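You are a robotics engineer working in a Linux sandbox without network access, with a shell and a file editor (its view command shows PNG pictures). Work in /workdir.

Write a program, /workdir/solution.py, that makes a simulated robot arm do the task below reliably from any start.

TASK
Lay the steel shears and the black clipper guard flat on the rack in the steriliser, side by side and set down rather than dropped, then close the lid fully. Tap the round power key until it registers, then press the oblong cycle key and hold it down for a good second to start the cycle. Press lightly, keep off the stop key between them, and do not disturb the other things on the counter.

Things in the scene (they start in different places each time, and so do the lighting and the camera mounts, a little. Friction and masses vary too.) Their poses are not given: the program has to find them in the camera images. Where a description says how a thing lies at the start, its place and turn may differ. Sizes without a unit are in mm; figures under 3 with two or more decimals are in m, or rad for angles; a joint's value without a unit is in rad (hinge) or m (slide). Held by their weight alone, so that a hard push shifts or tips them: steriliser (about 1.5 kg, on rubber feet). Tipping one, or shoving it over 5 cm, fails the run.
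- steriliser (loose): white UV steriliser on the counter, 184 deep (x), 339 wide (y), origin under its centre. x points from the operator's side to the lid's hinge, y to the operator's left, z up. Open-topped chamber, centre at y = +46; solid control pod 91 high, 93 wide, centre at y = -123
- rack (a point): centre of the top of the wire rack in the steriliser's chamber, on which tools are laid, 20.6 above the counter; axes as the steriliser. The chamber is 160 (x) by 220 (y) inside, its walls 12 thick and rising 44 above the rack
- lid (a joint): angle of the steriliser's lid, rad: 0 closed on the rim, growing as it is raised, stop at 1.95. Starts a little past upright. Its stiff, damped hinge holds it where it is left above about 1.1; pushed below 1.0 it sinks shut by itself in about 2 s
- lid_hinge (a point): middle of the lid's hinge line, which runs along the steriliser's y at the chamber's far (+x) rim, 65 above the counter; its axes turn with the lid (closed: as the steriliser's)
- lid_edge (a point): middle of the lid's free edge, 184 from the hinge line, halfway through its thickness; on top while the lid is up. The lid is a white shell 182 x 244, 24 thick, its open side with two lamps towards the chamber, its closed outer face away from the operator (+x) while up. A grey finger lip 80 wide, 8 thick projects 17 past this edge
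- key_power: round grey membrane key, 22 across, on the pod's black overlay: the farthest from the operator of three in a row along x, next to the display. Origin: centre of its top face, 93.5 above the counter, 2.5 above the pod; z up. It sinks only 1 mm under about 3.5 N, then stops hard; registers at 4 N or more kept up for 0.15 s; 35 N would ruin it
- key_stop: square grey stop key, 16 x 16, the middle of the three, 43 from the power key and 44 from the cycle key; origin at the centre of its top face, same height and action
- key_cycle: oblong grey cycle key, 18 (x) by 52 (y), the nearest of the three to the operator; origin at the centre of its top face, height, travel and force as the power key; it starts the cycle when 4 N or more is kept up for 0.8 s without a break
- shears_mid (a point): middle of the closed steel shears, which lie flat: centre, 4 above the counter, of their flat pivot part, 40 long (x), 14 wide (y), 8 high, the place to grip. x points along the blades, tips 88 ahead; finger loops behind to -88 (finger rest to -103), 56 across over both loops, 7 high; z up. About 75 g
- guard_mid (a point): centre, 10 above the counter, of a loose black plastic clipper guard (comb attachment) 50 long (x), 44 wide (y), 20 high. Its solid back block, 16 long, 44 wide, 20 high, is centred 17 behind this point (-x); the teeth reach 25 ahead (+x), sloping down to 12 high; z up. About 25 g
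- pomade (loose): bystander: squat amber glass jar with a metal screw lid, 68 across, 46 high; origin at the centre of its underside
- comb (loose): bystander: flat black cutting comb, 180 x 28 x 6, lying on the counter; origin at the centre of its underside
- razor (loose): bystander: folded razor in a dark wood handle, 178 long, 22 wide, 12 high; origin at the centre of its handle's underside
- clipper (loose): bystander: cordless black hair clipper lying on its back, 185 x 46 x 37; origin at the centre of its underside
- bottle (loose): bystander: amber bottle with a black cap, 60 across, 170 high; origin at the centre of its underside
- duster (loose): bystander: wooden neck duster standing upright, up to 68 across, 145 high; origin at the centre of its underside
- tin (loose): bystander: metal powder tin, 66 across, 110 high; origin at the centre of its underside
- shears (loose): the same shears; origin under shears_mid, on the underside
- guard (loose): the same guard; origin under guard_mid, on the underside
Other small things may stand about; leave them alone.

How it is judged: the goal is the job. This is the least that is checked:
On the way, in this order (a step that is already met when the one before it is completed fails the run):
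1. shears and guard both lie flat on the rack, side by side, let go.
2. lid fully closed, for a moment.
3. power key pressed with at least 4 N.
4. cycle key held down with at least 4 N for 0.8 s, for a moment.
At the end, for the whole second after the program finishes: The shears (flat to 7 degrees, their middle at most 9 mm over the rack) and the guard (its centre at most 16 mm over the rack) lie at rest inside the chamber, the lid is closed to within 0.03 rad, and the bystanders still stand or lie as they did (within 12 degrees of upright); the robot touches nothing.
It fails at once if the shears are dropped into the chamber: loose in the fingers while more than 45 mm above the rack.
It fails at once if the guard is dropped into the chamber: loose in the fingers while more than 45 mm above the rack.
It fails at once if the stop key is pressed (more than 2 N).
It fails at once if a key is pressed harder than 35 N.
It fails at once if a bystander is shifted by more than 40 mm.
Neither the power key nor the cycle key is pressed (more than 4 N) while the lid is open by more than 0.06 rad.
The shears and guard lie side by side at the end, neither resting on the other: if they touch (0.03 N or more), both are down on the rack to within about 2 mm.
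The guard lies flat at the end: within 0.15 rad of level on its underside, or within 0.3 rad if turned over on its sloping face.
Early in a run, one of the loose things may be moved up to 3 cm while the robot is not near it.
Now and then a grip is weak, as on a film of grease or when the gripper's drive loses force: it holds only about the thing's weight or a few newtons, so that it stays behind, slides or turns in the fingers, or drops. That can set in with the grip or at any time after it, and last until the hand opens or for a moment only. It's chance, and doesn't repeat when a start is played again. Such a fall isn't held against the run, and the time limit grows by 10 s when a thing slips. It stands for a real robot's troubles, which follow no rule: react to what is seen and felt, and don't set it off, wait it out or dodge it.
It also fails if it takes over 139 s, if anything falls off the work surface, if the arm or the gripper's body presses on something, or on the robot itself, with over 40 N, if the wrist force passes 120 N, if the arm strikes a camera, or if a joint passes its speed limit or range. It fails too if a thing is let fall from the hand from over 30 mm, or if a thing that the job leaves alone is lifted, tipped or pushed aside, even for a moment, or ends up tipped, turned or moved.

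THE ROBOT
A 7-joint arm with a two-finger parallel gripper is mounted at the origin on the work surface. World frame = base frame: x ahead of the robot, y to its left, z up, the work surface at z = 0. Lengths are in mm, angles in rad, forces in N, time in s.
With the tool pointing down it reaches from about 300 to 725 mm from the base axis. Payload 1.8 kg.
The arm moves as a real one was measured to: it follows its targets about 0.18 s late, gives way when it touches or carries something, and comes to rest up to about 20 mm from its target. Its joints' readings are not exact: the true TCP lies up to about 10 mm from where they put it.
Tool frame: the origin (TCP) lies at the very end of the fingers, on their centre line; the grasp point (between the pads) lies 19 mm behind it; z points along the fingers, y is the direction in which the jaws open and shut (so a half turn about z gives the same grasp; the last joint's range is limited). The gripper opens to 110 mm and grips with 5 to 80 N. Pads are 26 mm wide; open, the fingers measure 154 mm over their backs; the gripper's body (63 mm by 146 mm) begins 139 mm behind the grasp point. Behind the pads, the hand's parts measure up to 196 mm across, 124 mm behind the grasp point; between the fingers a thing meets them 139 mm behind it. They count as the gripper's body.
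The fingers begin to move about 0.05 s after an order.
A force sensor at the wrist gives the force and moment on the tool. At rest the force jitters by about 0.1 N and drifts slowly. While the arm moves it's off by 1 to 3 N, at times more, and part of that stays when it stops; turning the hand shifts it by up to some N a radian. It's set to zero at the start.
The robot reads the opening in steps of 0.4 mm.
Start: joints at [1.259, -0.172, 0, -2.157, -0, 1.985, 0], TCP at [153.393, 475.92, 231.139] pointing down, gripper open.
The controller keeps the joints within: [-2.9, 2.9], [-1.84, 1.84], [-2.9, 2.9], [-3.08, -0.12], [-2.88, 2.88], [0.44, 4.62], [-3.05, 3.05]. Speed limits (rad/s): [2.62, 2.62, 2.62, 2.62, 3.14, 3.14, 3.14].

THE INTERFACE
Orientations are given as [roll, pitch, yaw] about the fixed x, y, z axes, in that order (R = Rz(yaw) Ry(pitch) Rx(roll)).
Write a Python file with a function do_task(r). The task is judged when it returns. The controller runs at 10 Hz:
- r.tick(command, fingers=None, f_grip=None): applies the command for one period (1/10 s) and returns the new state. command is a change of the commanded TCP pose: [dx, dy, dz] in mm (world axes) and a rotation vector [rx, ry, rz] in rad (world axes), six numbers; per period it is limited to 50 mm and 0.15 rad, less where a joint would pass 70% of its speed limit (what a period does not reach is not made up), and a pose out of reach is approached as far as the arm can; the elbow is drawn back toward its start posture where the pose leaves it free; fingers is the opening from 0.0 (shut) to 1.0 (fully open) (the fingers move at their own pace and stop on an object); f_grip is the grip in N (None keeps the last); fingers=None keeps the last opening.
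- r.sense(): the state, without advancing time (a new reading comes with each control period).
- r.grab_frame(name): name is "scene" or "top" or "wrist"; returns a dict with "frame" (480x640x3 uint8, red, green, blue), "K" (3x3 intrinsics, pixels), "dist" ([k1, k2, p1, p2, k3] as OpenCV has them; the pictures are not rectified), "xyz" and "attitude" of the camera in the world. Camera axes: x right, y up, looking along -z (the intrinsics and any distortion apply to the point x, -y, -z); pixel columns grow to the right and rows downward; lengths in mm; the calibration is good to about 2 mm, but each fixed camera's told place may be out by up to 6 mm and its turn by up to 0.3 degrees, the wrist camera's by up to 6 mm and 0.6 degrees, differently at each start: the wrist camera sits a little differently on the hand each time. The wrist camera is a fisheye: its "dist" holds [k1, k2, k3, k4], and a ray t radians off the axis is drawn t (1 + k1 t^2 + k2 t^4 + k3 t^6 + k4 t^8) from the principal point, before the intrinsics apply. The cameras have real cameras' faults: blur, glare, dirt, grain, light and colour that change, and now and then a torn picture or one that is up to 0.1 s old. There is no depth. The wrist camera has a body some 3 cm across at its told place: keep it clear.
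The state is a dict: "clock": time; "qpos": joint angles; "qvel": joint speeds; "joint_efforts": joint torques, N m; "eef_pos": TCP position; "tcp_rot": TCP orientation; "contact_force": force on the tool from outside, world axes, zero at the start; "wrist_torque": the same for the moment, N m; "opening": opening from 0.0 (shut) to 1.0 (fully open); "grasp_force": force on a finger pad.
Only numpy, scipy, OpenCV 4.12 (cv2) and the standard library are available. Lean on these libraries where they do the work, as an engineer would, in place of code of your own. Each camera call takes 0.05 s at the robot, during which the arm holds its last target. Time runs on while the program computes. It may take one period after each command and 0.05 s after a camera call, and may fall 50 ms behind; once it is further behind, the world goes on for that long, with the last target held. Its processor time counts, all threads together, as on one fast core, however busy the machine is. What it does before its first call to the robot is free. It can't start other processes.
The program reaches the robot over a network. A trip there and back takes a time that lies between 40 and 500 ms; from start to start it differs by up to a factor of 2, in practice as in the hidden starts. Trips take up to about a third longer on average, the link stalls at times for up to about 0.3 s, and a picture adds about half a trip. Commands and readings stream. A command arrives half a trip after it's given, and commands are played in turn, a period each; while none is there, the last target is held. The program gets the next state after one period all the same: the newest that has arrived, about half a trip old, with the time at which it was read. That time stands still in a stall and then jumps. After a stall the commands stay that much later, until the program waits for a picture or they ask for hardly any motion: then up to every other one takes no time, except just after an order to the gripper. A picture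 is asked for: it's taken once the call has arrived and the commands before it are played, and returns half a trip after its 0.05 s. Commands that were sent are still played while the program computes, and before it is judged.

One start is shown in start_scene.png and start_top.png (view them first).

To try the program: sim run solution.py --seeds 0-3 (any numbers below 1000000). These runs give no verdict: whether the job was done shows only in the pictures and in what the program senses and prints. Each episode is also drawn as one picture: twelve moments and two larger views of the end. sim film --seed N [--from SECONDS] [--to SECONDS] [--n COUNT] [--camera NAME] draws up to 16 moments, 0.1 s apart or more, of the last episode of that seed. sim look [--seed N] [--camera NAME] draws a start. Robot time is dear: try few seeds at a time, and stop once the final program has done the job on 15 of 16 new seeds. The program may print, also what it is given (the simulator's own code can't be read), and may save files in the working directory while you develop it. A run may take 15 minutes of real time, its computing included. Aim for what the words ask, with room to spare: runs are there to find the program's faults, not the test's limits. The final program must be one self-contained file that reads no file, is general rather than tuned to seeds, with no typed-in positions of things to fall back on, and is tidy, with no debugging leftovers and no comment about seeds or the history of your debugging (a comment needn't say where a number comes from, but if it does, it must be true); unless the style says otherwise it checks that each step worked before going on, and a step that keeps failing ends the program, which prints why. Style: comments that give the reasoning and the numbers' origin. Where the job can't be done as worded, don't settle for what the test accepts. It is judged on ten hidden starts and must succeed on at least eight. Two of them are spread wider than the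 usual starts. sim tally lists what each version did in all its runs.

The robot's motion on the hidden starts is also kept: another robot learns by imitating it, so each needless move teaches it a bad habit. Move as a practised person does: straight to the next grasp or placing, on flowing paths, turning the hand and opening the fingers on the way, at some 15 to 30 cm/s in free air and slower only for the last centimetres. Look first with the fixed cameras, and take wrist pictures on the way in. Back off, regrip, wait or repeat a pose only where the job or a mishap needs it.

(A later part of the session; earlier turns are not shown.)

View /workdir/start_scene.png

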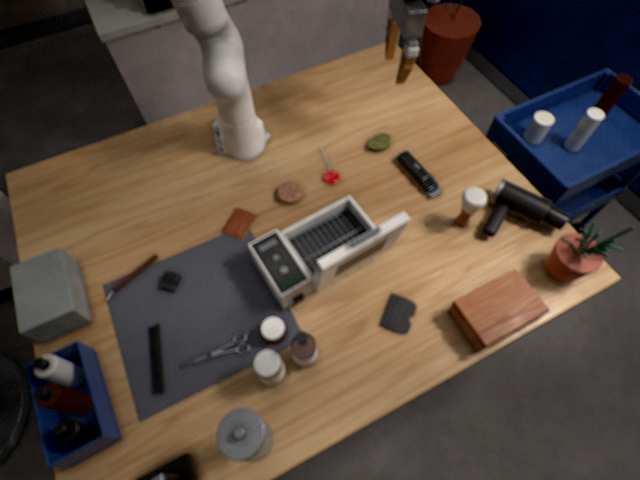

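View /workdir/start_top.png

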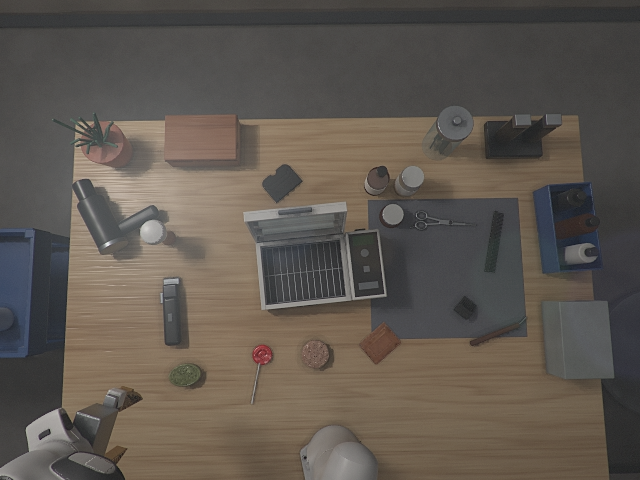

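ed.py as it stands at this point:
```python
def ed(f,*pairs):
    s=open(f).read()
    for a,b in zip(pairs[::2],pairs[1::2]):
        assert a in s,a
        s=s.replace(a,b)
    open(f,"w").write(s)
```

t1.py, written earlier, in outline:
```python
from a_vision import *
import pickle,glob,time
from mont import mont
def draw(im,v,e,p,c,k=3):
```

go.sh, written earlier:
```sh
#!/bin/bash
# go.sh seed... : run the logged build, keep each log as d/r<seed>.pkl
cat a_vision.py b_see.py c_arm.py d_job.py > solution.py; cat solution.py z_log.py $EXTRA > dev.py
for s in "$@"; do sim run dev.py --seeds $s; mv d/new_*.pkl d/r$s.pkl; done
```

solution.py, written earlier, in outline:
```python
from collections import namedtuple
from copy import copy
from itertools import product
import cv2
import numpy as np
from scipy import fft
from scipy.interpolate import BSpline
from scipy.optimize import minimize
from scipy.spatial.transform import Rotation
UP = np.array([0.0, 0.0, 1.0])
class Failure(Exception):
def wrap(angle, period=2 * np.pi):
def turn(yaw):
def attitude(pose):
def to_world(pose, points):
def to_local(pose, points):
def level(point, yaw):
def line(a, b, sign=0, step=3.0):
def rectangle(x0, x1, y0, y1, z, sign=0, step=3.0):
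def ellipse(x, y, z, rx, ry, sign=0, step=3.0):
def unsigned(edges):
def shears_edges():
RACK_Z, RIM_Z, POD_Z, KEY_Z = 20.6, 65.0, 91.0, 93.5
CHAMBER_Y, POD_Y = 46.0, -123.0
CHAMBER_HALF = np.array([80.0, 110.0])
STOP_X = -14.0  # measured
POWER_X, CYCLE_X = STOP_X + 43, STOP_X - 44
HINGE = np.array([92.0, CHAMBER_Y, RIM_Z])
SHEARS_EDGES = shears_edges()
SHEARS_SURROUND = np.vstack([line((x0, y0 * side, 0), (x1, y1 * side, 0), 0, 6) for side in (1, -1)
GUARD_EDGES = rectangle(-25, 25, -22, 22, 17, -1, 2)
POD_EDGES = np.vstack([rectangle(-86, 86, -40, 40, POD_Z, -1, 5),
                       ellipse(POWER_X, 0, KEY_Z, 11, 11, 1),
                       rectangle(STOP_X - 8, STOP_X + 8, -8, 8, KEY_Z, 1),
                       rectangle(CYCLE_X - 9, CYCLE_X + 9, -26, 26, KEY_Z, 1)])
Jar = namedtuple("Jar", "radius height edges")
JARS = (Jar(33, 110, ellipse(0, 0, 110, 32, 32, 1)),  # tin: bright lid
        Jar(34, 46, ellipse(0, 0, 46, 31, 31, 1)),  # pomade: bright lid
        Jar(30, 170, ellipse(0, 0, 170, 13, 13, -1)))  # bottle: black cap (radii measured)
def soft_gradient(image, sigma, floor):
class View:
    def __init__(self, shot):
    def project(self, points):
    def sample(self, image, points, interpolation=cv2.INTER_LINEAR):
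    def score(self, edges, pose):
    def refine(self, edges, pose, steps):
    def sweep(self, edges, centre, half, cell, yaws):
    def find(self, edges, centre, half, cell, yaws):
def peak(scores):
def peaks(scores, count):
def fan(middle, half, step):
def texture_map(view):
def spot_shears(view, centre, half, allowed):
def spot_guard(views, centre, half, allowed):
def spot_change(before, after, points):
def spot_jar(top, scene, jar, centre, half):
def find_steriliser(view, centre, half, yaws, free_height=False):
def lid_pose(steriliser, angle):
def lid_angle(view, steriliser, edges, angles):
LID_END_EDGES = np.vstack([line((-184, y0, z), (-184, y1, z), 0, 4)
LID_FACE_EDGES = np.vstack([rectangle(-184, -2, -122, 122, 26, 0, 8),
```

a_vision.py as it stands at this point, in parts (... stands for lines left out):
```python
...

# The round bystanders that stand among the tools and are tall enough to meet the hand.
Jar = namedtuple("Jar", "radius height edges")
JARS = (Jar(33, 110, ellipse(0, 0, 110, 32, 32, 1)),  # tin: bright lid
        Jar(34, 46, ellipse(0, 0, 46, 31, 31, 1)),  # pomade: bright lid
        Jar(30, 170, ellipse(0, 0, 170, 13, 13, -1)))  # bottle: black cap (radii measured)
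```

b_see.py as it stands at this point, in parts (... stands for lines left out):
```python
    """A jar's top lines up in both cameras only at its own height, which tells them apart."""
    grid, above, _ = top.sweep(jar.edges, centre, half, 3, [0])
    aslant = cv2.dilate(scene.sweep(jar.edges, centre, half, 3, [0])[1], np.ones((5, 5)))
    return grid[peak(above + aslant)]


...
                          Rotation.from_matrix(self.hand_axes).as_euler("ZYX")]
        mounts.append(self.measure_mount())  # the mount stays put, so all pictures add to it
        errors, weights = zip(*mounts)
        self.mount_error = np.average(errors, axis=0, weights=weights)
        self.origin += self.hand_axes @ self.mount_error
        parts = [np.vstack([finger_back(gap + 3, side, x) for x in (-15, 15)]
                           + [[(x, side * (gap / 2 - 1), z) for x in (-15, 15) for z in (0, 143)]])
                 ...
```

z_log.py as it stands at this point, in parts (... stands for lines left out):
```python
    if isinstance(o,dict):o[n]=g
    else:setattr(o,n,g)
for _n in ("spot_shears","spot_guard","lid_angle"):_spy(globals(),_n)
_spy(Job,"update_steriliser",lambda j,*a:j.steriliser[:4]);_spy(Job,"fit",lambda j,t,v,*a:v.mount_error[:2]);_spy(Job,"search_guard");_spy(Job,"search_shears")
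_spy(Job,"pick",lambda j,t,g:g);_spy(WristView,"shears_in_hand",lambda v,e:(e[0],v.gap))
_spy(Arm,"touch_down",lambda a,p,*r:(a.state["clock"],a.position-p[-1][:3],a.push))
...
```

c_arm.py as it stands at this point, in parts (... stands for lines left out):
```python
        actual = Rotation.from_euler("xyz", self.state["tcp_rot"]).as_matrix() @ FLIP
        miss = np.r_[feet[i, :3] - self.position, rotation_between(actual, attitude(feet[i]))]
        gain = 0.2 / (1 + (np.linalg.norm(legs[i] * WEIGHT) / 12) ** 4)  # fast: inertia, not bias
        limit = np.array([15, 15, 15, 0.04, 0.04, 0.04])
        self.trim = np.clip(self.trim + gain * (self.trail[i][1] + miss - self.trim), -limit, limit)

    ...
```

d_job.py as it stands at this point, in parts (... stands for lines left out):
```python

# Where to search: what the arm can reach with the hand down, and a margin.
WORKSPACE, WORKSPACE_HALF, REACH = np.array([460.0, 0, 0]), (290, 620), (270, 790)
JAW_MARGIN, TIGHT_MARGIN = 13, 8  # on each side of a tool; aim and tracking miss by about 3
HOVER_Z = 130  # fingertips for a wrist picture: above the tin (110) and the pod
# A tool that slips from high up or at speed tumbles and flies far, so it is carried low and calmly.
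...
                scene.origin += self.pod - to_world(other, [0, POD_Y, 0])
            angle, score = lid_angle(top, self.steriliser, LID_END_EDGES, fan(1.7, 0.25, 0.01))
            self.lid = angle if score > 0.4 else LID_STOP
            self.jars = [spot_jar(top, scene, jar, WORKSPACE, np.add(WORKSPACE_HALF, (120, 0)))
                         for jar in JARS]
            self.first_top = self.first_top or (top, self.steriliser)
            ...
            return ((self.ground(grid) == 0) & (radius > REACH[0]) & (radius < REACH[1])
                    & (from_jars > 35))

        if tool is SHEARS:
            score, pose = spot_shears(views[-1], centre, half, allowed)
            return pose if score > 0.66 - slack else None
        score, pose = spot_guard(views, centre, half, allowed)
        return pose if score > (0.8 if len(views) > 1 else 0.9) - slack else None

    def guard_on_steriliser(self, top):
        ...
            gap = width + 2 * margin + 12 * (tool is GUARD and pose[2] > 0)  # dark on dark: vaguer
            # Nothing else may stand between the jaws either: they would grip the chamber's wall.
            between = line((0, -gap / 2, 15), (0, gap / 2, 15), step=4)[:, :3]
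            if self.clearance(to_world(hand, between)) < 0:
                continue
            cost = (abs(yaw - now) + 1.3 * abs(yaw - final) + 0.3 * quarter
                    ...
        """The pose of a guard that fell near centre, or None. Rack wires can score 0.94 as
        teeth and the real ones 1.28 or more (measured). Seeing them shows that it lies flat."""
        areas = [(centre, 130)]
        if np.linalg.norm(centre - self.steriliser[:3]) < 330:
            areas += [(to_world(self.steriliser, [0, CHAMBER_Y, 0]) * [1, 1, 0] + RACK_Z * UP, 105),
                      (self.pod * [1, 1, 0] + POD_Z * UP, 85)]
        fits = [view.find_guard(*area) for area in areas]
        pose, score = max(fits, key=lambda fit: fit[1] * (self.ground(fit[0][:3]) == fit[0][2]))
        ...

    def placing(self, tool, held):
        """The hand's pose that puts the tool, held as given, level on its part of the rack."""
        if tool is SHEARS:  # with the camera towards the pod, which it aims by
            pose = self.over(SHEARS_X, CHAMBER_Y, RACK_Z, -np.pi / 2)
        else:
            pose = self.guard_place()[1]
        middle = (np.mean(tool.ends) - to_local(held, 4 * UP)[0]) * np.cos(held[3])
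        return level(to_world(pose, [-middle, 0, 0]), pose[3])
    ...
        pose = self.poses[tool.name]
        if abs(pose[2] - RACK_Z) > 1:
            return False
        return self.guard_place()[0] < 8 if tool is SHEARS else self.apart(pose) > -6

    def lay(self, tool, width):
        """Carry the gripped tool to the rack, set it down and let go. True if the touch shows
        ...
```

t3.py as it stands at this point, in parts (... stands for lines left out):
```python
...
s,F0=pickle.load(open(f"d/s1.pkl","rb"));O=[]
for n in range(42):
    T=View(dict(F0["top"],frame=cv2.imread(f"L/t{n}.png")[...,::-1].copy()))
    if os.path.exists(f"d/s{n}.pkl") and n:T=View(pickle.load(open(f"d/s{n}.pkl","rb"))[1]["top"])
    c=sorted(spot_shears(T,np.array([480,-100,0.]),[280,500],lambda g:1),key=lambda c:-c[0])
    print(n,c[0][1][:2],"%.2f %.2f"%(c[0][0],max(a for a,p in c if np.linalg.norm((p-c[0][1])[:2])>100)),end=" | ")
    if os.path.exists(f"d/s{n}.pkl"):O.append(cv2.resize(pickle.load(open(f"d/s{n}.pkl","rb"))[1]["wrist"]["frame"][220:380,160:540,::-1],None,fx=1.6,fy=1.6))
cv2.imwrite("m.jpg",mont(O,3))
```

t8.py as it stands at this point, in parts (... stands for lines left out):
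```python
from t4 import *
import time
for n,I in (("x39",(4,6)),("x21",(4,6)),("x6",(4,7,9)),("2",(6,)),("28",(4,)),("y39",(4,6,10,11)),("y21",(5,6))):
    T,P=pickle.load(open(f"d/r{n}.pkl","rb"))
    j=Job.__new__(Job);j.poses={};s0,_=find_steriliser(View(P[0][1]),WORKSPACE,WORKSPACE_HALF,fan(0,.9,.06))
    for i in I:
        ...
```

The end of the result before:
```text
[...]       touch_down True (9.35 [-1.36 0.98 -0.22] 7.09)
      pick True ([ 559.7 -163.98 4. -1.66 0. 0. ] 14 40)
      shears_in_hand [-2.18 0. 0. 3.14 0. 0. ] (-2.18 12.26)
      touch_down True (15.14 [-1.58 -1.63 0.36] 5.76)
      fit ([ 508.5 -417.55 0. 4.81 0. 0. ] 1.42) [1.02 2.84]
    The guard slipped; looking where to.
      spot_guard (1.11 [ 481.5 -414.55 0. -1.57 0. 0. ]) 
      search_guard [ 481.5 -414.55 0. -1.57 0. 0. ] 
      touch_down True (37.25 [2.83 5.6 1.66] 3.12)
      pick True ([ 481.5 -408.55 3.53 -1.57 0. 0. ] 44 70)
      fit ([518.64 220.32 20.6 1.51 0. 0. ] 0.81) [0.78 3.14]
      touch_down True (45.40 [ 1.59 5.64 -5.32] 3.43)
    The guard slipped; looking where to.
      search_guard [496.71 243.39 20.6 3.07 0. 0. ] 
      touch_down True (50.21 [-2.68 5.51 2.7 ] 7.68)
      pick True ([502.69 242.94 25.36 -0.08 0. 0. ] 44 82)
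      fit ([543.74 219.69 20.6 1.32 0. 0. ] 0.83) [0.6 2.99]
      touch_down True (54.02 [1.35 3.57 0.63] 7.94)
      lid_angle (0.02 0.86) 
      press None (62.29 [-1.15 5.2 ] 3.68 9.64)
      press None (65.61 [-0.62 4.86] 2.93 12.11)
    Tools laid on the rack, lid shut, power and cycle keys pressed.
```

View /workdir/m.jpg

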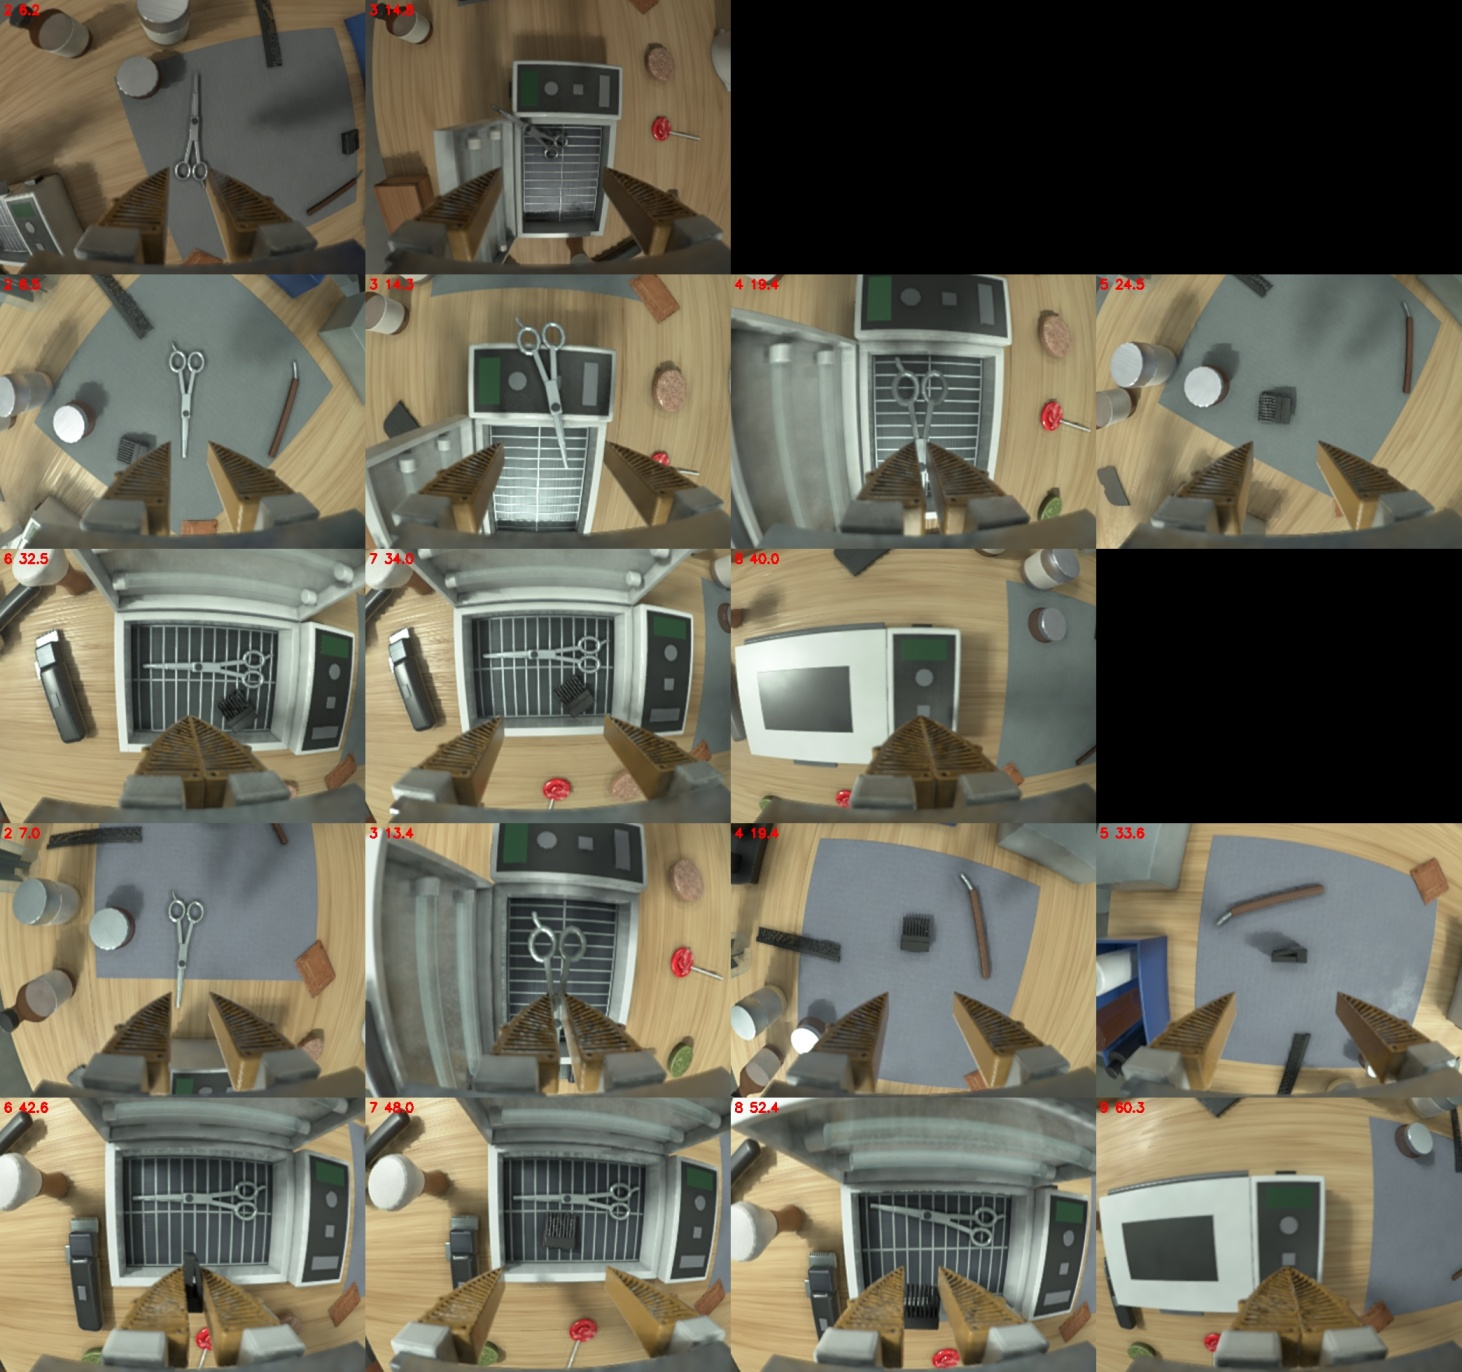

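```bash
cd /workdir; python3 - <<'E'
from ed import ed
ed("a_vision.py","ellipse(0, 0, 110, 32, 32, 1)),  # tin: bright lid","ellipse(0, 0, 110, 32, 32)),  # tin: lid, as bright as the wood")
ed("b_see.py","    return grid[peak(above + aslant)]","    return grid[peak(above.clip(0) * aslant)]","self.mount_error = np.average(errors, axis=0, weights=weights)\n        self.origin += self.hand_axes @ self.mount_error","self.origin += self.hand_axes @ np.average(errors, axis=0, weights=weights)")
ed("z_log.py",",lambda j,t,v,*a:v.mount_error[:2]","")
ed("c_arm.py","[15, 15, 15, 0.04, 0.04, 0.04]","[20, 20, 20, 0.05, 0.05, 0.05]")
ed("d_job.py","np.add(WORKSPACE_HALF, (120, 0))","JARS_HALF","jar, WORKSPACE,","jar, JARS_AREA,","JAW_MARGIN, TIGHT_MARGIN =","JARS_AREA, JARS_HALF = np.array([580.0, 0, 0]), (380, 620)  # jars also stand beyond reach\nJAW_MARGIN, TIGHT_MARGIN =",
"            if self.clearance(to_world(hand, between)) < 0:","            if pose[2] > 0 and self.clearance(to_world(hand, between)) < 0:",
"""        return self.guard_place()[0] < 8 if tool is SHEARS else self.apart(pose) > -6
""","""        if tool is SHEARS:
            return self.guard_place()[0] < 8
        steel = to_local(pose, to_world(self.poses[SHEARS.name], SHEARS_EDGES[:, :3]))
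        return box_distance(steel[:, :2], (-25, -22), (25, 22)).min() > 2
""",
"""        if np.linalg.norm(centre - self.steriliser[:3]) < 330:
""","""        if np.linalg.norm(centre - self.steriliser[:3]) < 330:
            self.update_shears(view)
""")
E
./go.sh; cat > t9.py <<'E'
from solution import *
from t1 import draw,mont,pickle
O=[]
for n in [0,1,2,4,6,9,10,12,13,16,17,21,22,28,30,35,36,39,100,101,102,103,104,105]:
    if n<100:s,F=pickle.load(open(f"d/s{n}.pkl","rb"))
    else:F={p[0]:p[1] for p in pickle.load(open(f"d/r{n}.pkl","rb"))[1][:2]}
    class R:
        c=0
        def sense(r):return s
        def grab_frame(r,k):r.c+=1;return F[k]
    j=Job(R());j.survey([SHEARS,GUARD]);T=j.first_top[0];im=cv2.resize(T.rgb[...,::-1],None,fx=3,fy=3,interpolation=2);print(j.robot.c,end=" ")
    for q,p,c in zip(JARS,j.jars,[(255,0,0),(0,255,255),(255,0,255)]):draw(im,T,q.edges,level(p,0),c)
    for t in (SHEARS,GUARD):draw(im,T,t.edges[::2],j.poses[t.name],(0,0,255))
    O.append(cv2.resize(im[370:1030,960:1620],(340,340),interpolation=3))
cv2.imwrite("m.jpg",mont(O,6))
E
python3 t9.py; awk 'length>105{print FILENAME": "FNR": "length}' [a-d]_*.py; cat d_job.py
```

View /workdir/m.jpg

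```text
2 2 2 2 2 2 2 2 2 2 2 2 2 2 2 2 2 2 2 2 2 2 2 2 b_see.py: 128: 110
d_job.py: 146: 109
d_job.py: 150: 107
d_job.py: 185: 111
d_job.py: 396: 106


# ---------------------------------------------------------------------------------------
# The job
# ---------------------------------------------------------------------------------------

# ends: extent along its own x. grips: (turn of the hand from its x, width between the jaws,
# x of the place gripped); that place is a little towards the heavy end. match: the least
# score of a wrist fit that is believed (true ones measured above 0.6 and 0.73).
Tool = namedtuple("Tool", "name edges ends grips force match")
SHEARS = Tool("shears", SHEARS_EDGES, (-103, 88), ((0, 14, -3),), 45, 0.48)
GUARD = Tool("guard", GUARD_EDGES, (-25, 25), ((0, 44, -6), (np.pi / 2, 50, 0)), 30, 0.72)
Grasp = namedtuple("Grasp", "hand width gap")  # pose, tool's width there, opening on the way in

# Where to search: what the arm can reach with the hand down, and a margin.
WORKSPACE, WORKSPACE_HALF, REACH = np.array([460.0, 0, 0]), (290, 620), (270, 790)
JARS_AREA, JARS_HALF = np.array([580.0, 0, 0]), (380, 620)  # jars also stand beyond reach
JAW_MARGIN, TIGHT_MARGIN = 13, 8  # on each side of a tool; aim and tracking miss by about 3
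HOVER_Z = 130  # fingertips for a wrist picture: above the tin (110) and the pod
# A tool that slips from high up or at speed tumbles and flies far, so it is carried low and calmly.
CARRY_Z, CARRY_SPEED = 105, 220.0
# The shears only fit lengthwise. At this x the gripper's body (+-73) stays on the near side of
# the hinge, and the guard has 20 mm to spare on each side between the blades and the near wall.
SHEARS_X, GUARD_X = 18, -34
LID_STOP = 1.95
KEY_FORCE, KEY_SURE = 9.0, 6.0  # aimed for, and counted as pressed: 4 N plus the sensor's error
TRIES = 6


def box_distance(points, low, high):
    """Signed distance of points from an axis-aligned box."""
    beyond = np.maximum(np.array(low) - points, points - np.array(high))
    return np.linalg.norm(beyond.clip(0), axis=-1) + beyond.max(-1).clip(None, 0)


def shortfall(have, want):
    return max(0.0, want - have)


def at_height(pose, z):
    return raised(pose, z - pose[2])


class Job:
    def __init__(self, robot):
        self.robot, self.arm = robot, Arm(robot)
        self.home = self.arm.goal
        self.steriliser, self.lid, self.jars = None, LID_STOP, []
        self.first_top = None  # the top picture, and the steriliser's pose, before any loading
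        self.poses = {}  # by name: where each tool was last known to be
        # Height reported with the fingertips on the counter: measured 3 to 5, then learnt by touch.
        self.z_error, self.z_doubt = 4.0, 6.0

    # ----- the scene -----

    def survey(self, tools):
        """Find the steriliser, the jars and the given tools with the fixed cameras."""
        for slack in (0, 0.08, 0.16):  # a poor match will do in the end: the wrist checks it
            top, scene = (View(self.robot.grab_frame(name)) for name in ("top", "scene"))
            pose, score = find_steriliser(top, WORKSPACE, WORKSPACE_HALF, fan(0, 0.9, 0.06))
            missing = "steriliser"
            if score < 0.6:
                continue
            self.set_steriliser(pose)
            # The two cameras disagree by up to some 15 mm; the pod lines them up.
            other, score = find_steriliser(scene, self.pod, 40, [self.steriliser[3]])
            if score > 0.5:
                scene.origin += self.pod - to_world(other, [0, POD_Y, 0])
            angle, score = lid_angle(top, self.steriliser, LID_END_EDGES, fan(1.7, 0.25, 0.01))
            self.lid = angle if score > 0.4 else LID_STOP
            self.jars = [spot_jar(top, scene, jar, JARS_AREA, JARS_HALF)
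                         for jar in JARS]
            self.first_top = self.first_top or (top, self.steriliser)
            for tool in tools:
                found = self.spot(tool, [scene, top], WORKSPACE, WORKSPACE_HALF, slack)
                if found is None and tool is GUARD and GUARD.name in self.poses:
                    found = self.guard_on_steriliser(top)
                if found is None:
                    missing = tool.name
                    break
                self.poses[tool.name] = found
            else:
                return
        raise Failure(f"cannot find the {missing}")

    def spot(self, tool, views, centre, half, slack=0.0):
        """A tool's rough pose on the open counter, or None. The limits lie between the measured
        scores of the tools and of clutter; slack lowers them."""
        def allowed(grid):
            radius = np.hypot(grid[..., 0], grid[..., 1])
            from_jars = np.min([np.linalg.norm(grid - place, axis=-1) for place in self.jars], axis=0)
            return ((self.ground(grid) == 0) & (radius > REACH[0]) & (radius < REACH[1])
                    & (from_jars > 35))

        if tool is SHEARS:
            score, pose = spot_shears(views[-1], centre, half, allowed)
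            return pose if score > 0.66 - slack else None
        score, pose = spot_guard(views, centre, half, allowed)
        return pose if score > (0.8 if len(views) > 1 else 0.9) - slack else None

    def guard_on_steriliser(self, top):
        """Where the steriliser has gained a dark patch of the guard's size, or None."""
        x, y = np.meshgrid(np.arange(-90.0, 91, 2), np.arange(-168.0, 169, 2))
        points = np.dstack([x, y, 0 * x])
        points[..., 2] = self.ground(to_world(self.steriliser, points))
        darker = spot_change(self.first_top, (top, self.steriliser), points + 10 * UP)
        patch = cv2.GaussianBlur(darker.clip(0, 0.6), (0, 0), 8, borderType=cv2.BORDER_CONSTANT)
        place = level(to_world(self.steriliser, points[peak(patch)]), self.steriliser[3])
        return place if patch.max() > 0.08 else None

    @property
    def pod(self):
        return to_world(self.steriliser, [0, POD_Y, 0])

    def over(self, x, y, z, yaw=0.0, pitch=0.0):
        """The hand's pose for a place and heading in the steriliser's frame."""
        place = to_world(self.steriliser, [x, y, 0])[:2]
        return np.r_[place, z + self.z_error, self.steriliser[3] + yaw, pitch, 0]

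    def ground(self, points):
        """Height of what lies under the points: counter, rack, rim or pod."""
        p = to_local(self.steriliser, points)
        x, y = np.abs(p[..., 0]), p[..., 1]
        return np.select([(x > 92) | (np.abs(y) > 169), y < POD_Y + 47,
                          (x < CHAMBER_HALF[0]) & (np.abs(y - CHAMBER_Y) < CHAMBER_HALF[1])],
                         [0, POD_Z, RACK_Z], RIM_Z)

    def clearance(self, points):
        """Least distance of world points from the steriliser and the jars."""
        p = to_local(self.steriliser, points)
        (x, y), on_lid = CHAMBER_HALF, to_local(lid_pose(self.steriliser, self.lid), points)
        distances = [np.maximum(box_distance(p, (-92, -169, -50), (92, 169, RIM_Z)),
                                -box_distance(p, (-x, CHAMBER_Y - y, -99), (x, CHAMBER_Y + y, 999))),
                     box_distance(p, (-92, -170, -50), (92, POD_Y + 47, POD_Z)),
                     box_distance(on_lid, (-201, -122, 0), (0, 122, 24))]
        for jar, place in zip(JARS, self.jars):
            distances.append(np.maximum(np.linalg.norm((points - place)[:, :2], axis=1) - jar.radius,
                                        points[:, 2] - jar.height))
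        return min(d.min() for d in distances)

    def set_steriliser(self, new):
        """Take a new estimate of its pose; the tools that lie on it keep their places on it."""
        for name, pose in self.poses.items():
            if pose[2] > 0:
                place = to_world(new, to_local(self.steriliser, pose[:3]))
                self.poses[name] = np.r_[place[:2], pose[2], pose[3] + new[3] - self.steriliser[3], pose[4:]]
        self.steriliser = new

    def update_steriliser(self, view, free_height):
        pose, score = find_steriliser(view, self.pod, 55, fan(self.steriliser[3], 0.24, 0.06), free_height)
        if score > 0.6:
            self.set_steriliser(pose)
        return score > 0.6

    def look_at_steriliser(self, free_height=True):
        for _ in range(3):
            view = self.arm.look()
            if self.update_steriliser(view, free_height):
                return view
        raise Failure("the wrist camera cannot find the steriliser")

    def resting(self, tool, pose):
        """The pose with the height and slope at which the tool comes to rest there: the lowest
        line under its centre of mass that stays above the ground along its length."""
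        pose = level(pose[:3], pose[3])
        slopes, grip_x = fan(0, 0.8, 0.02), tool.grips[0][2]
        along = np.linspace(tool.ends[0] + 5, tool.ends[1] - 5, 40)  # 5: the fit's error
        for _ in range(2):  # a sloping tool covers less ground
            run = along * np.cos(pose[4])
            under = self.ground(pose[:3] + np.outer(run, turn(pose[3])[:, 0]))
            heights = (under + np.outer(np.tan(slopes), run - grip_x)).max(1)
            pose[4] = slopes[heights.argmin()]
            pose[2] = heights.min() + grip_x * np.tan(pose[4])
        return pose

    # ----- getting about -----

    def travel(self, end, speed=FREE_SPEED, load=(), stop=None):
        """One arc up, across and down to end: the lowest and straightest that keeps the hand,
        and the load's points (in the hand's frame), 25 mm from everything."""
        start = self.arm.goal
        body = np.vstack([hand_points(max(self.arm.gap_order, 50)), *load])
        low = max(end[2] + 30, start[2])
        options = []
        for lift, swerve in sorted(product((0, 20, 45, 80, 130), (0, 50, 120)), key=lambda o: 2 * o[0] + o[1]):
            up = level(np.r_[start[:2], low + lift], start[3])
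            down = at_height(end, end[2] + 35 + lift / 2)
            middle = (up + down) / 2 - np.r_[swerve * turn(self.steriliser[3])[:, 0], 0, 0, 0]
            poses = [up] * int(up[2] > start[2] + 5) + [middle] * (swerve > 0) + [down, end]
            if np.linalg.norm((end - start)[:2]) < 60:
                poses = [at_height(up, end[2])] * int(start[2] < end[2] - 5) + [end]
            path = curve([start, *poses], 30)
            # Close to the start there is no more room than the grasp had.
            wanted = np.minimum(25, np.linalg.norm((path - start)[:, :2], axis=1) / 2)
            lack = max(shortfall(self.clearance(to_world(pose, body)), want) * (want > 3)
                       for pose, want in zip(path, wanted))
            options.append((lack + 0.5 * len(options), poses))
            if lack == 0:
                break
        # A picture follows, and it may be 0.1 s old, so arrive slowly.
        return self.arm.move(min(options, key=lambda option: option[0])[1], easing(speed, 45, 8), stop)

    def hover(self, pose, gap):
        """Go to where the camera sees pose past the fingertips, setting the jaws on the way."""
        def set_jaws():
            if self.arm.goal[2] > RIM_Z + 20:
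                self.arm.gap_order = gap

        z = max(HOVER_Z, pose[2] + 70)
        end = level(np.r_[pose[:2], z] - 25 * turn(pose[3])[:, 0], pose[3])
        while self.clearance(to_world(end, hand_points(gap))) < 18:
            end = raised(end, 15)
        self.travel(end, stop=set_jaws)

    # ----- picking up -----

    def choose_grasp(self, tool, blocked):
        """The grasp with the least turning from here to the placing, unless a neighbour calls
        for the other pair of sides, narrower jaws or leaning away from it. Leaning lifts one
        fingertip; at 0.24 rad that one passes over the shears (measured), so 0.16 is the most."""
        pose, now = self.poses[tool.name], self.arm.goal[3]
        final = self.steriliser[3] - np.pi / 2 * (tool is SHEARS)
        bearing, options = np.arctan2(pose[1], pose[0]), []
        styles = [(JAW_MARGIN, 0)] + [(TIGHT_MARGIN, lean) for lean in fan(0, 0.16, 0.08)]
        for (quarter, width, x), half_turn, (margin, lean) in product(tool.grips, (0, np.pi), styles):
            yaw = bearing + wrap(pose[3] + quarter + half_turn - bearing)
            hand = np.r_[to_world(pose, [x, 0, 0]), yaw, pose[4] * np.cos(yaw - pose[3]), lean]
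            gap = width + 2 * margin + 12 * (tool is GUARD and pose[2] > 0)  # dark on dark: vaguer
            # Nothing else may stand between the jaws either: they would grip the chamber's wall.
            between = line((0, -gap / 2, 15), (0, gap / 2, 15), step=4)[:, :3]
            if pose[2] > 0 and self.clearance(to_world(hand, between)) < 0:
                continue
            cost = (abs(yaw - now) + 1.3 * abs(yaw - final) + 0.3 * quarter
                    + 0.2 * (JAW_MARGIN - margin) + 20 * abs(lean)
                    + 0.7 * shortfall(self.clearance(to_world(hand, hand_points(gap))), 7)
                    + 100 * (abs(yaw - bearing) > 2.6)  # the last joint's range
                    + 10 * sum(abs(wrap(yaw - other, np.pi)) < 0.4 for other in blocked))
            options.append((cost, Grasp(raised(hand, self.z_error), width, gap)))
        if not options:
            raise Failure(f"no room for the fingers around the {tool.name}")
        return min(options, key=lambda option: option[0])[1]

    def fit(self, tool, view, near, half):
        """The tool's pose near a guess and at its height, as the wrist sees it, and the score."""
        if tool is GUARD:
            return view.find_guard(near, half)
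        return view.find(SHEARS_EDGES, near[:3], half, 2, fan(near[3], 0.6, 0.05))

    def search_guard(self, view, centre):
        """The pose of a guard that fell near centre, or None. Rack wires can score 0.94 as
        teeth and the real ones 1.28 or more (measured). Seeing them shows that it lies flat."""
        areas = [(centre, 130)]
        if np.linalg.norm(centre - self.steriliser[:3]) < 330:
            self.update_shears(view)
            areas += [(to_world(self.steriliser, [0, CHAMBER_Y, 0]) * [1, 1, 0] + RACK_Z * UP, 105),
                      (self.pod * [1, 1, 0] + POD_Z * UP, 85)]
        fits = [view.find_guard(*area) for area in areas]
        pose, score = max(fits, key=lambda fit: fit[1] * (self.ground(fit[0][:3]) == fit[0][2]))
        if score > 1.08 and self.ground(pose[:3]) == pose[2]:
            return pose
        # Only close by: seen aslant, much else is a dark lump too.
        rough = self.spot(GUARD, [view], centre, 100)
        if rough is None:
            return None
        pose, score = view.find_guard(rough, 18)
        return pose if score > GUARD.match else rough

    def search_shears(self, view, centre):
        """The pose of shears that fell near centre, or None. They can bounce 250 mm (measured)."""
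        rough = self.spot(SHEARS, [view], centre, 330)
        if rough is not None:
            pose, score = self.fit(SHEARS, view, rough, 15)
            if score > SHEARS.match:
< truncated lines 279-285 >
... peaks(scores, 4):
                pose = level(grid[i], yaw[i])
                for _ in range(2):
                    pose, score = view.refine(SHEARS_EDGES, self.resting(SHEARS, pose),
                                              [3, 3, 0, 0.03, 0, 0])
                fits.append((score, pose))
        score, pose = max(fits, key=lambda fit: fit[0])
        return pose if score > SHEARS.match else None

    def aim(self, tool, fell):
        """Fix the tool's pose, and its neighbours', from the hover. False if it is not in sight."""
        search = self.search_shears if tool is SHEARS else self.search_guard
        for again in (False, True):
            if again:  # dirt or glare on the lens may hide it, so look from a little aside
                self.travel(self.arm.goal - np.r_[45 * turn(self.steriliser[3])[:, 0], 0, 0, 0])
            view = self.arm.look()
            if np.linalg.norm((self.pod - view.hand[:3])[:2]) < 300:
                self.update_steriliser(view, free_height=False)
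            near = self.poses[tool.name]
            for i, (jar, place) in enumerate(zip(JARS, self.jars)):
                if np.linalg.norm(place - near[:3]) < 170:
                    pose, score = view.find(jar.edges, place, 45, 2, [0])
                    self.jars[i] = pose[:3] if score > 0.55 else place
            # 70: the cameras' and the arm's errors, and the 30 by which it may have been moved
            pose, score = (None, 0) if fell else self.fit(tool, view, near, 12 if near[2] else 70)
            if score < tool.match:
                pose = search(view, near[:3] * [1, 1, 0])
            if pose is not None:
                self.poses[tool.name] = pose
                return True
        # A guard on edge shows no teeth; on the steriliser the top camera's fix has to do.
        return tool is GUARD and near[2] > 0 and not fell

    def pick(self, tool, grasp):
        """Straddle the tool, rest the fingertips on the ground and grip. The shears are only
        8 high, less than the arm's error, hence the touch. False if something was in the way."""
        arm, hand = self.arm, grasp.hand
        arm.gap_order, arm.grip = grasp.gap, tool.force
        drop = arm.goal[2] - hand[2]
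        above = [np.r_[to_world(hand, share * drop * UP), hand[3:]] for share in (0.75, 0.4, 0.05)]
        on_pod = self.ground(hand[:3]) == POD_Z
        if on_pod or abs(hand[4]) > 0.05:
            # No touching after a fall among the keys, or when propped up with nothing below.
            end = at_height(hand, KEY_Z + 2.5 + self.z_error) if on_pod else raised(hand, -5)
            arm.move([*above[:2], end], easing(NEAR_SPEED, TOUCH_SPEED, 15), free_above=end[2] + 3)
            arm.hold(2)
        else:
            arm.touch_down([*above, hand], self.z_doubt)
            if arm.position[2] - hand[2] > self.z_doubt + 9:
                return False
        if hand[5]:  # leaning: close in gradually, so that the hand sinks as the tips come level
            for gap in np.linspace(grasp.gap, grasp.width + 2, 5)[1:]:
                arm.gap_order = gap
                arm.step(raised(arm.goal, -1.5))
        arm.gap_order = 0.0
        arm.hold(4)  # the jaws shut in 0.2 s (measured); the grip is checked all along the carry
        return True

    # ----- laying down -----

    def update_shears(self, view):
        """Check where on the rack the shears lie by now."""
        pose, score = self.fit(SHEARS, view, self.poses[SHEARS.name], 30)
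        if score > SHEARS.match:
            self.poses[SHEARS.name] = pose

    def apart(self, guard_place):
        """Room between the shears and a guard at that place, whichever way it is turned."""
        steel = to_world(self.poses[SHEARS.name], SHEARS_EDGES[:, :3])
        return np.linalg.norm((steel - guard_place[:3])[:, :2], axis=1).min() - np.hypot(25, 22)

    def guard_place(self):
        """(cost, hand pose) over the best free part of the rack; beside the blades as a rule."""
        blade_side = np.sign(np.sin(self.poses[SHEARS.name][3] - self.steriliser[3])) or 1
        body, options = hand_points(66), []
        for x in (GUARD_X, -44, -15, 5, 25, 40):
            for y in (35, 0, -35):
                for yaw in (0, -np.pi / 4):
                    pose = self.over(x, CHAMBER_Y + blade_side * y, RACK_Z, yaw)
                    options.append((shortfall(self.apart(pose), 8) - yaw
                                    + shortfall(self.clearance(to_world(pose, body)), 8), pose))
                    if options[-1][0] == 0:
                        return options[-1]
        return min(options, key=lambda option: option[0])

    def placing(self, tool, held):
        """The hand's pose that puts the tool, held as given, level on its part of the rack."""
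        if tool is SHEARS:  # with the camera towards the pod, which it aims by
            pose = self.over(SHEARS_X, CHAMBER_Y, RACK_Z, -np.pi / 2)
        else:
            pose = self.guard_place()[1]
        middle = (np.mean(tool.ends) - to_local(held, 4 * UP)[0]) * np.cos(held[3])
        return level(to_world(pose, [-middle, 0, 0]), pose[3])

    def lies_well(self, tool):
        """Whether a tool that got away lies flat on the rack with room for the other."""
        pose = self.poses[tool.name]
        if abs(pose[2] - RACK_Z) > 1:
            return False
        if tool is SHEARS:
            return self.guard_place()[0] < 8
        steel = to_local(pose, to_world(self.poses[SHEARS.name], SHEARS_EDGES[:, :3]))
        return box_distance(steel[:, :2], (-25, -22), (25, 22)).min() > 2

    def lay(self, tool, width):
        """Carry the gripped tool to the rack, set it down and let go. True if the touch shows
        that it lies flat there; if not, its noted pose is only where to start looking."""
        arm, pose = self.arm, self.poses[tool.name]
        hand = np.r_[arm.position, arm.goal[3:]]
        quarters = np.rint((pose[3] - hand[3]) / (np.pi / 2))
        # The jaws centre and square it; only its place along the pads is left as it was.
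        held = level([to_local(hand, pose[:3])[0], 0, 0], quarters * np.pi / 2)
        touch_error = None if pose[2] or hand[5] else hand[2]

        def lost():
            if arm.gap > width / 4:
                self.poses[tool.name] = level(arm.position * [1, 1, 0], arm.state["tcp_rot"][2] + held[3])
            return arm.gap <= width / 4

        load = [to_world(held, tool.edges[::6, :3])]
        if self.travel(at_height(self.placing(tool, held), CARRY_Z), CARRY_SPEED, load, lost):
            return False
        view = self.look_at_steriliser()
        if lost():
            return False
        if touch_error is not None:
            self.z_error, self.z_doubt = touch_error, 2.5
        if tool is SHEARS:
            held = view.shears_in_hand(held)
        else:
            self.update_shears(view)
        place = self.placing(tool, held)

        if tool is GUARD and arm.gap < 28:
            # It had fallen on edge. Let go tilted well past its tipping angle, atan(20 / 44).
            place[5] = 0.65 * np.sign(to_local(self.steriliser, place[:3])[1] - CHAMBER_Y)
            arm.touch_down([raised(place, 60), raised(place, 8)], 8, lost)
            arm.gap_order = 50
            arm.hold(3)
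            return False

        # A tool that has swung is landed on its low end, near where that end belongs.
        low_end = tool.ends[int(held[4] > 0)]

        def landing(swing):
            shift = 0.8 * low_end * np.cos(held[3]) * (1 - np.cos(swing))
            return level(to_world(place, [shift, 0, abs(low_end * np.sin(swing))]), place[3])

        first = landing(held[4])
        drop = max(arm.goal[2] - first[2], 10)
        if not arm.touch_down([raised(first, 0.7 * drop), raised(first, 0.35 * drop), first],
                              self.z_doubt, lost) and not held[4]:
            raise Failure("felt no rack under the " + tool.name)
        sure = not lost() and abs(arm.position[2] - place[2]) < self.z_doubt + 2
        if not sure and not lost():
            # It touched early, so it has turned or slid: lay it over in a lighter grip.
            arm.grip = 15
            arc = [landing(swing) for swing in np.linspace(held[4], 0, 6)[1:-1] if swing]
            arm.move([*arc, raised(place, -10)], 60, lambda: arm.push > 14, np.inf)
            arm.hold(LAG_TICKS)
            arm.relax()
            # The guard is too short to be caught on the rim; the shears want a look.
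            sure = tool is GUARD and arm.position[2] - place[2] < 8
        elif sure:
            self.z_error = (self.z_error + arm.position[2] - RACK_Z) / 2
        arm.gap_order = width + 18
        arm.hold(3)
        if sure:
            self.poses[tool.name] = at_height(self.poses[tool.name], RACK_Z)
        return sure

    def load(self, tool):
        """Get one tool onto the rack, going after it again whenever it gets away."""
        fell, blocked = False, []
        for _ in range(TRIES):
            if fell:  # its heading is unknown, so no turning yet; wide jaws hide the least
                self.hover(level(self.poses[tool.name][:3], self.arm.goal[3]), STROKE)
            else:
                grasp = self.choose_grasp(tool, blocked)
                self.hover(grasp.hand, grasp.gap)
            if not self.aim(tool, fell):
                print(f"The {tool.name}: not under the hand, searching the whole counter.")
                self.travel(self.home)
                self.survey([tool])
                fell = False
            elif fell and self.lies_well(tool):
                return
            elif fell and np.linalg.norm((self.poses[tool.name] - self.arm.goal)[:2]) > 160:
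                fell = False  # found, but seen too aslant to aim by
            else:
                grasp = self.choose_grasp(tool, blocked)
                if not self.pick(tool, grasp):
                    print(f"The {tool.name}: the fingers met something on the way down.")
                    blocked.append(grasp.hand[3])
                elif self.lay(tool, grasp.width):
                    return
                else:
                    print(f"The {tool.name} slipped; looking where to.")
                    fell = True
        raise Failure(f"could not lay the {tool.name} on the rack in {TRIES} tries")

    # ----- lid and keys -----

    def push_lid(self, start, end):
        """Reach over the lid and draw it down from behind with the shut fingers, 30 mm below
        its edge and beside the lip, then carry on to above the power key."""
        origin, y = np.zeros(6), -38

        def contact(angle, pitch=0.0, standoff=0.0):
            tip, corner = to_world(lid_pose(origin, angle), [(-154, 0, 24), (-184, 0, 24)])
            # While the lid leans back, its corner meets the fingers' side before the tips arrive.
            x = max(tip[0], corner[0] - (corner[2] - tip[2]) * np.tan(pitch))
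            return self.over(x + PAD_HALF + standoff, y, tip[2], pitch=pitch)

        # Far out, the hand points outwards so that the elbow stays bent.
        beyond = np.linalg.norm(contact(start, standoff=28)[:2]) - 700
        pitch = -np.arcsin(max(beyond, 0) / TOOL_LENGTH)
        behind = contact(start, pitch, 28)
        arc = [contact(angle, pitch * (angle - end) / (start - end))
               for angle in np.linspace(start, end, 8)]
        arc += [self.over(POWER_X - 55, -80, 140), self.over(POWER_X - 40, POD_Y, 135)]
        pushing = np.linalg.norm(np.diff([behind, *arc], axis=0) * WEIGHT, axis=1).sum()

        def shut_jaws():
            if self.arm.goal[2] > RIM_Z + 50:
                self.arm.gap_order = 0.0

        def speed(to_go):
            # At 90 mm/s the damped hinge takes 2.5 N (measured), under half of what would tip
            # the steriliser; lower down the lid's own weight helps.
            return np.interp(pushing - to_go, [-30, 20, 130, 190], [FREE_SPEED, 90, 90, 130])

        top = 285  # the lid's lip stands 266 high at most
        self.arm.move([at_height(self.arm.goal, 200), self.over(55, y, top, pitch=pitch),
                       at_height(behind, top + self.z_error), behind, *arc], speed, shut_jaws, np.inf)

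    def close_lid(self):
        """Let go of the lid at 0.35 rad, so that it has sunk shut when the hand is over the keys.
        If it has not, sweep it from its stop all the way down."""
        for start, end in ((self.lid, 0.35), (LID_STOP, 0.0), (LID_STOP, 0.0)):
            self.push_lid(start, end)
            for _ in range(5):
                view = self.look_at_steriliser(free_height=False)  # half the pod is hidden
                angle, score = lid_angle(view, self.steriliser, LID_FACE_EDGES, fan(0.5, 0.6, 0.01))
                if score > 0.4 and angle < 0.055:
                    self.lid = 0.0
                    return
        raise Failure("the lid does not close")

    def press(self, name, x, seconds):
        """Press a key until the wrist has felt it held for that long without a break. The shut
        fingertips form a 26 mm edge along the row of keys, 22 mm short of the stop key."""
        arm = self.arm
        for _ in range(3):
            key = self.over(x, POD_Y, KEY_Z - 1)
            depth = KEY_FORCE / STIFFNESS
            lift = [at_height(arm.goal, key[2] + 35)] if arm.goal[2] < key[2] + 20 else []
            arm.move([*lift, raised(key, 30), raised(key, 12), raised(key, -depth)],
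                     easing(NEAR_SPEED, 40, depth + 8), free_above=key[2] + 8)
            since = None
            for tick in range(50):
                now, force = arm.state["clock"], arm.push
                off = to_local(key, arm.position)
                on_key = abs(off[0]) < 12 and abs(off[1]) < 7
                since = (since or now) if force > KEY_SURE and on_key else None
                if since and now - since >= seconds:
                    self.z_error += off[2]
                    return
                if tick > 2 * LAG_TICKS and not on_key:
                    break
                # Once the readings have caught up, trim the force slowly enough for their delay.
                error = KEY_FORCE - force if tick >= LAG_TICKS else 0
                arm.step(raised(arm.goal, -0.08 * error / STIFFNESS * (abs(error) > 2)))
        raise Failure(f"could not hold the {name} key down")

    def run(self):
        self.survey([SHEARS, GUARD])
        self.load(SHEARS)  # first, while they have the whole rack to themselves
        self.load(GUARD)
        self.close_lid()
        self.press("power", POWER_X, 0.2)
        self.press("cycle", CYCLE_X, 1.0)

    def withdraw(self):
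        self.arm.move([at_height(self.arm.goal, max(self.arm.goal[2], KEY_Z + 60))])
        self.arm.hold(2)


def do_task(r):
    job = Job(r)
    try:
        job.run()
        print("Tools laid on the rack, lid shut, power and cycle keys pressed.")
    except Failure as reason:
        print(f"Stopped: {reason}.")
    job.withdraw()
```

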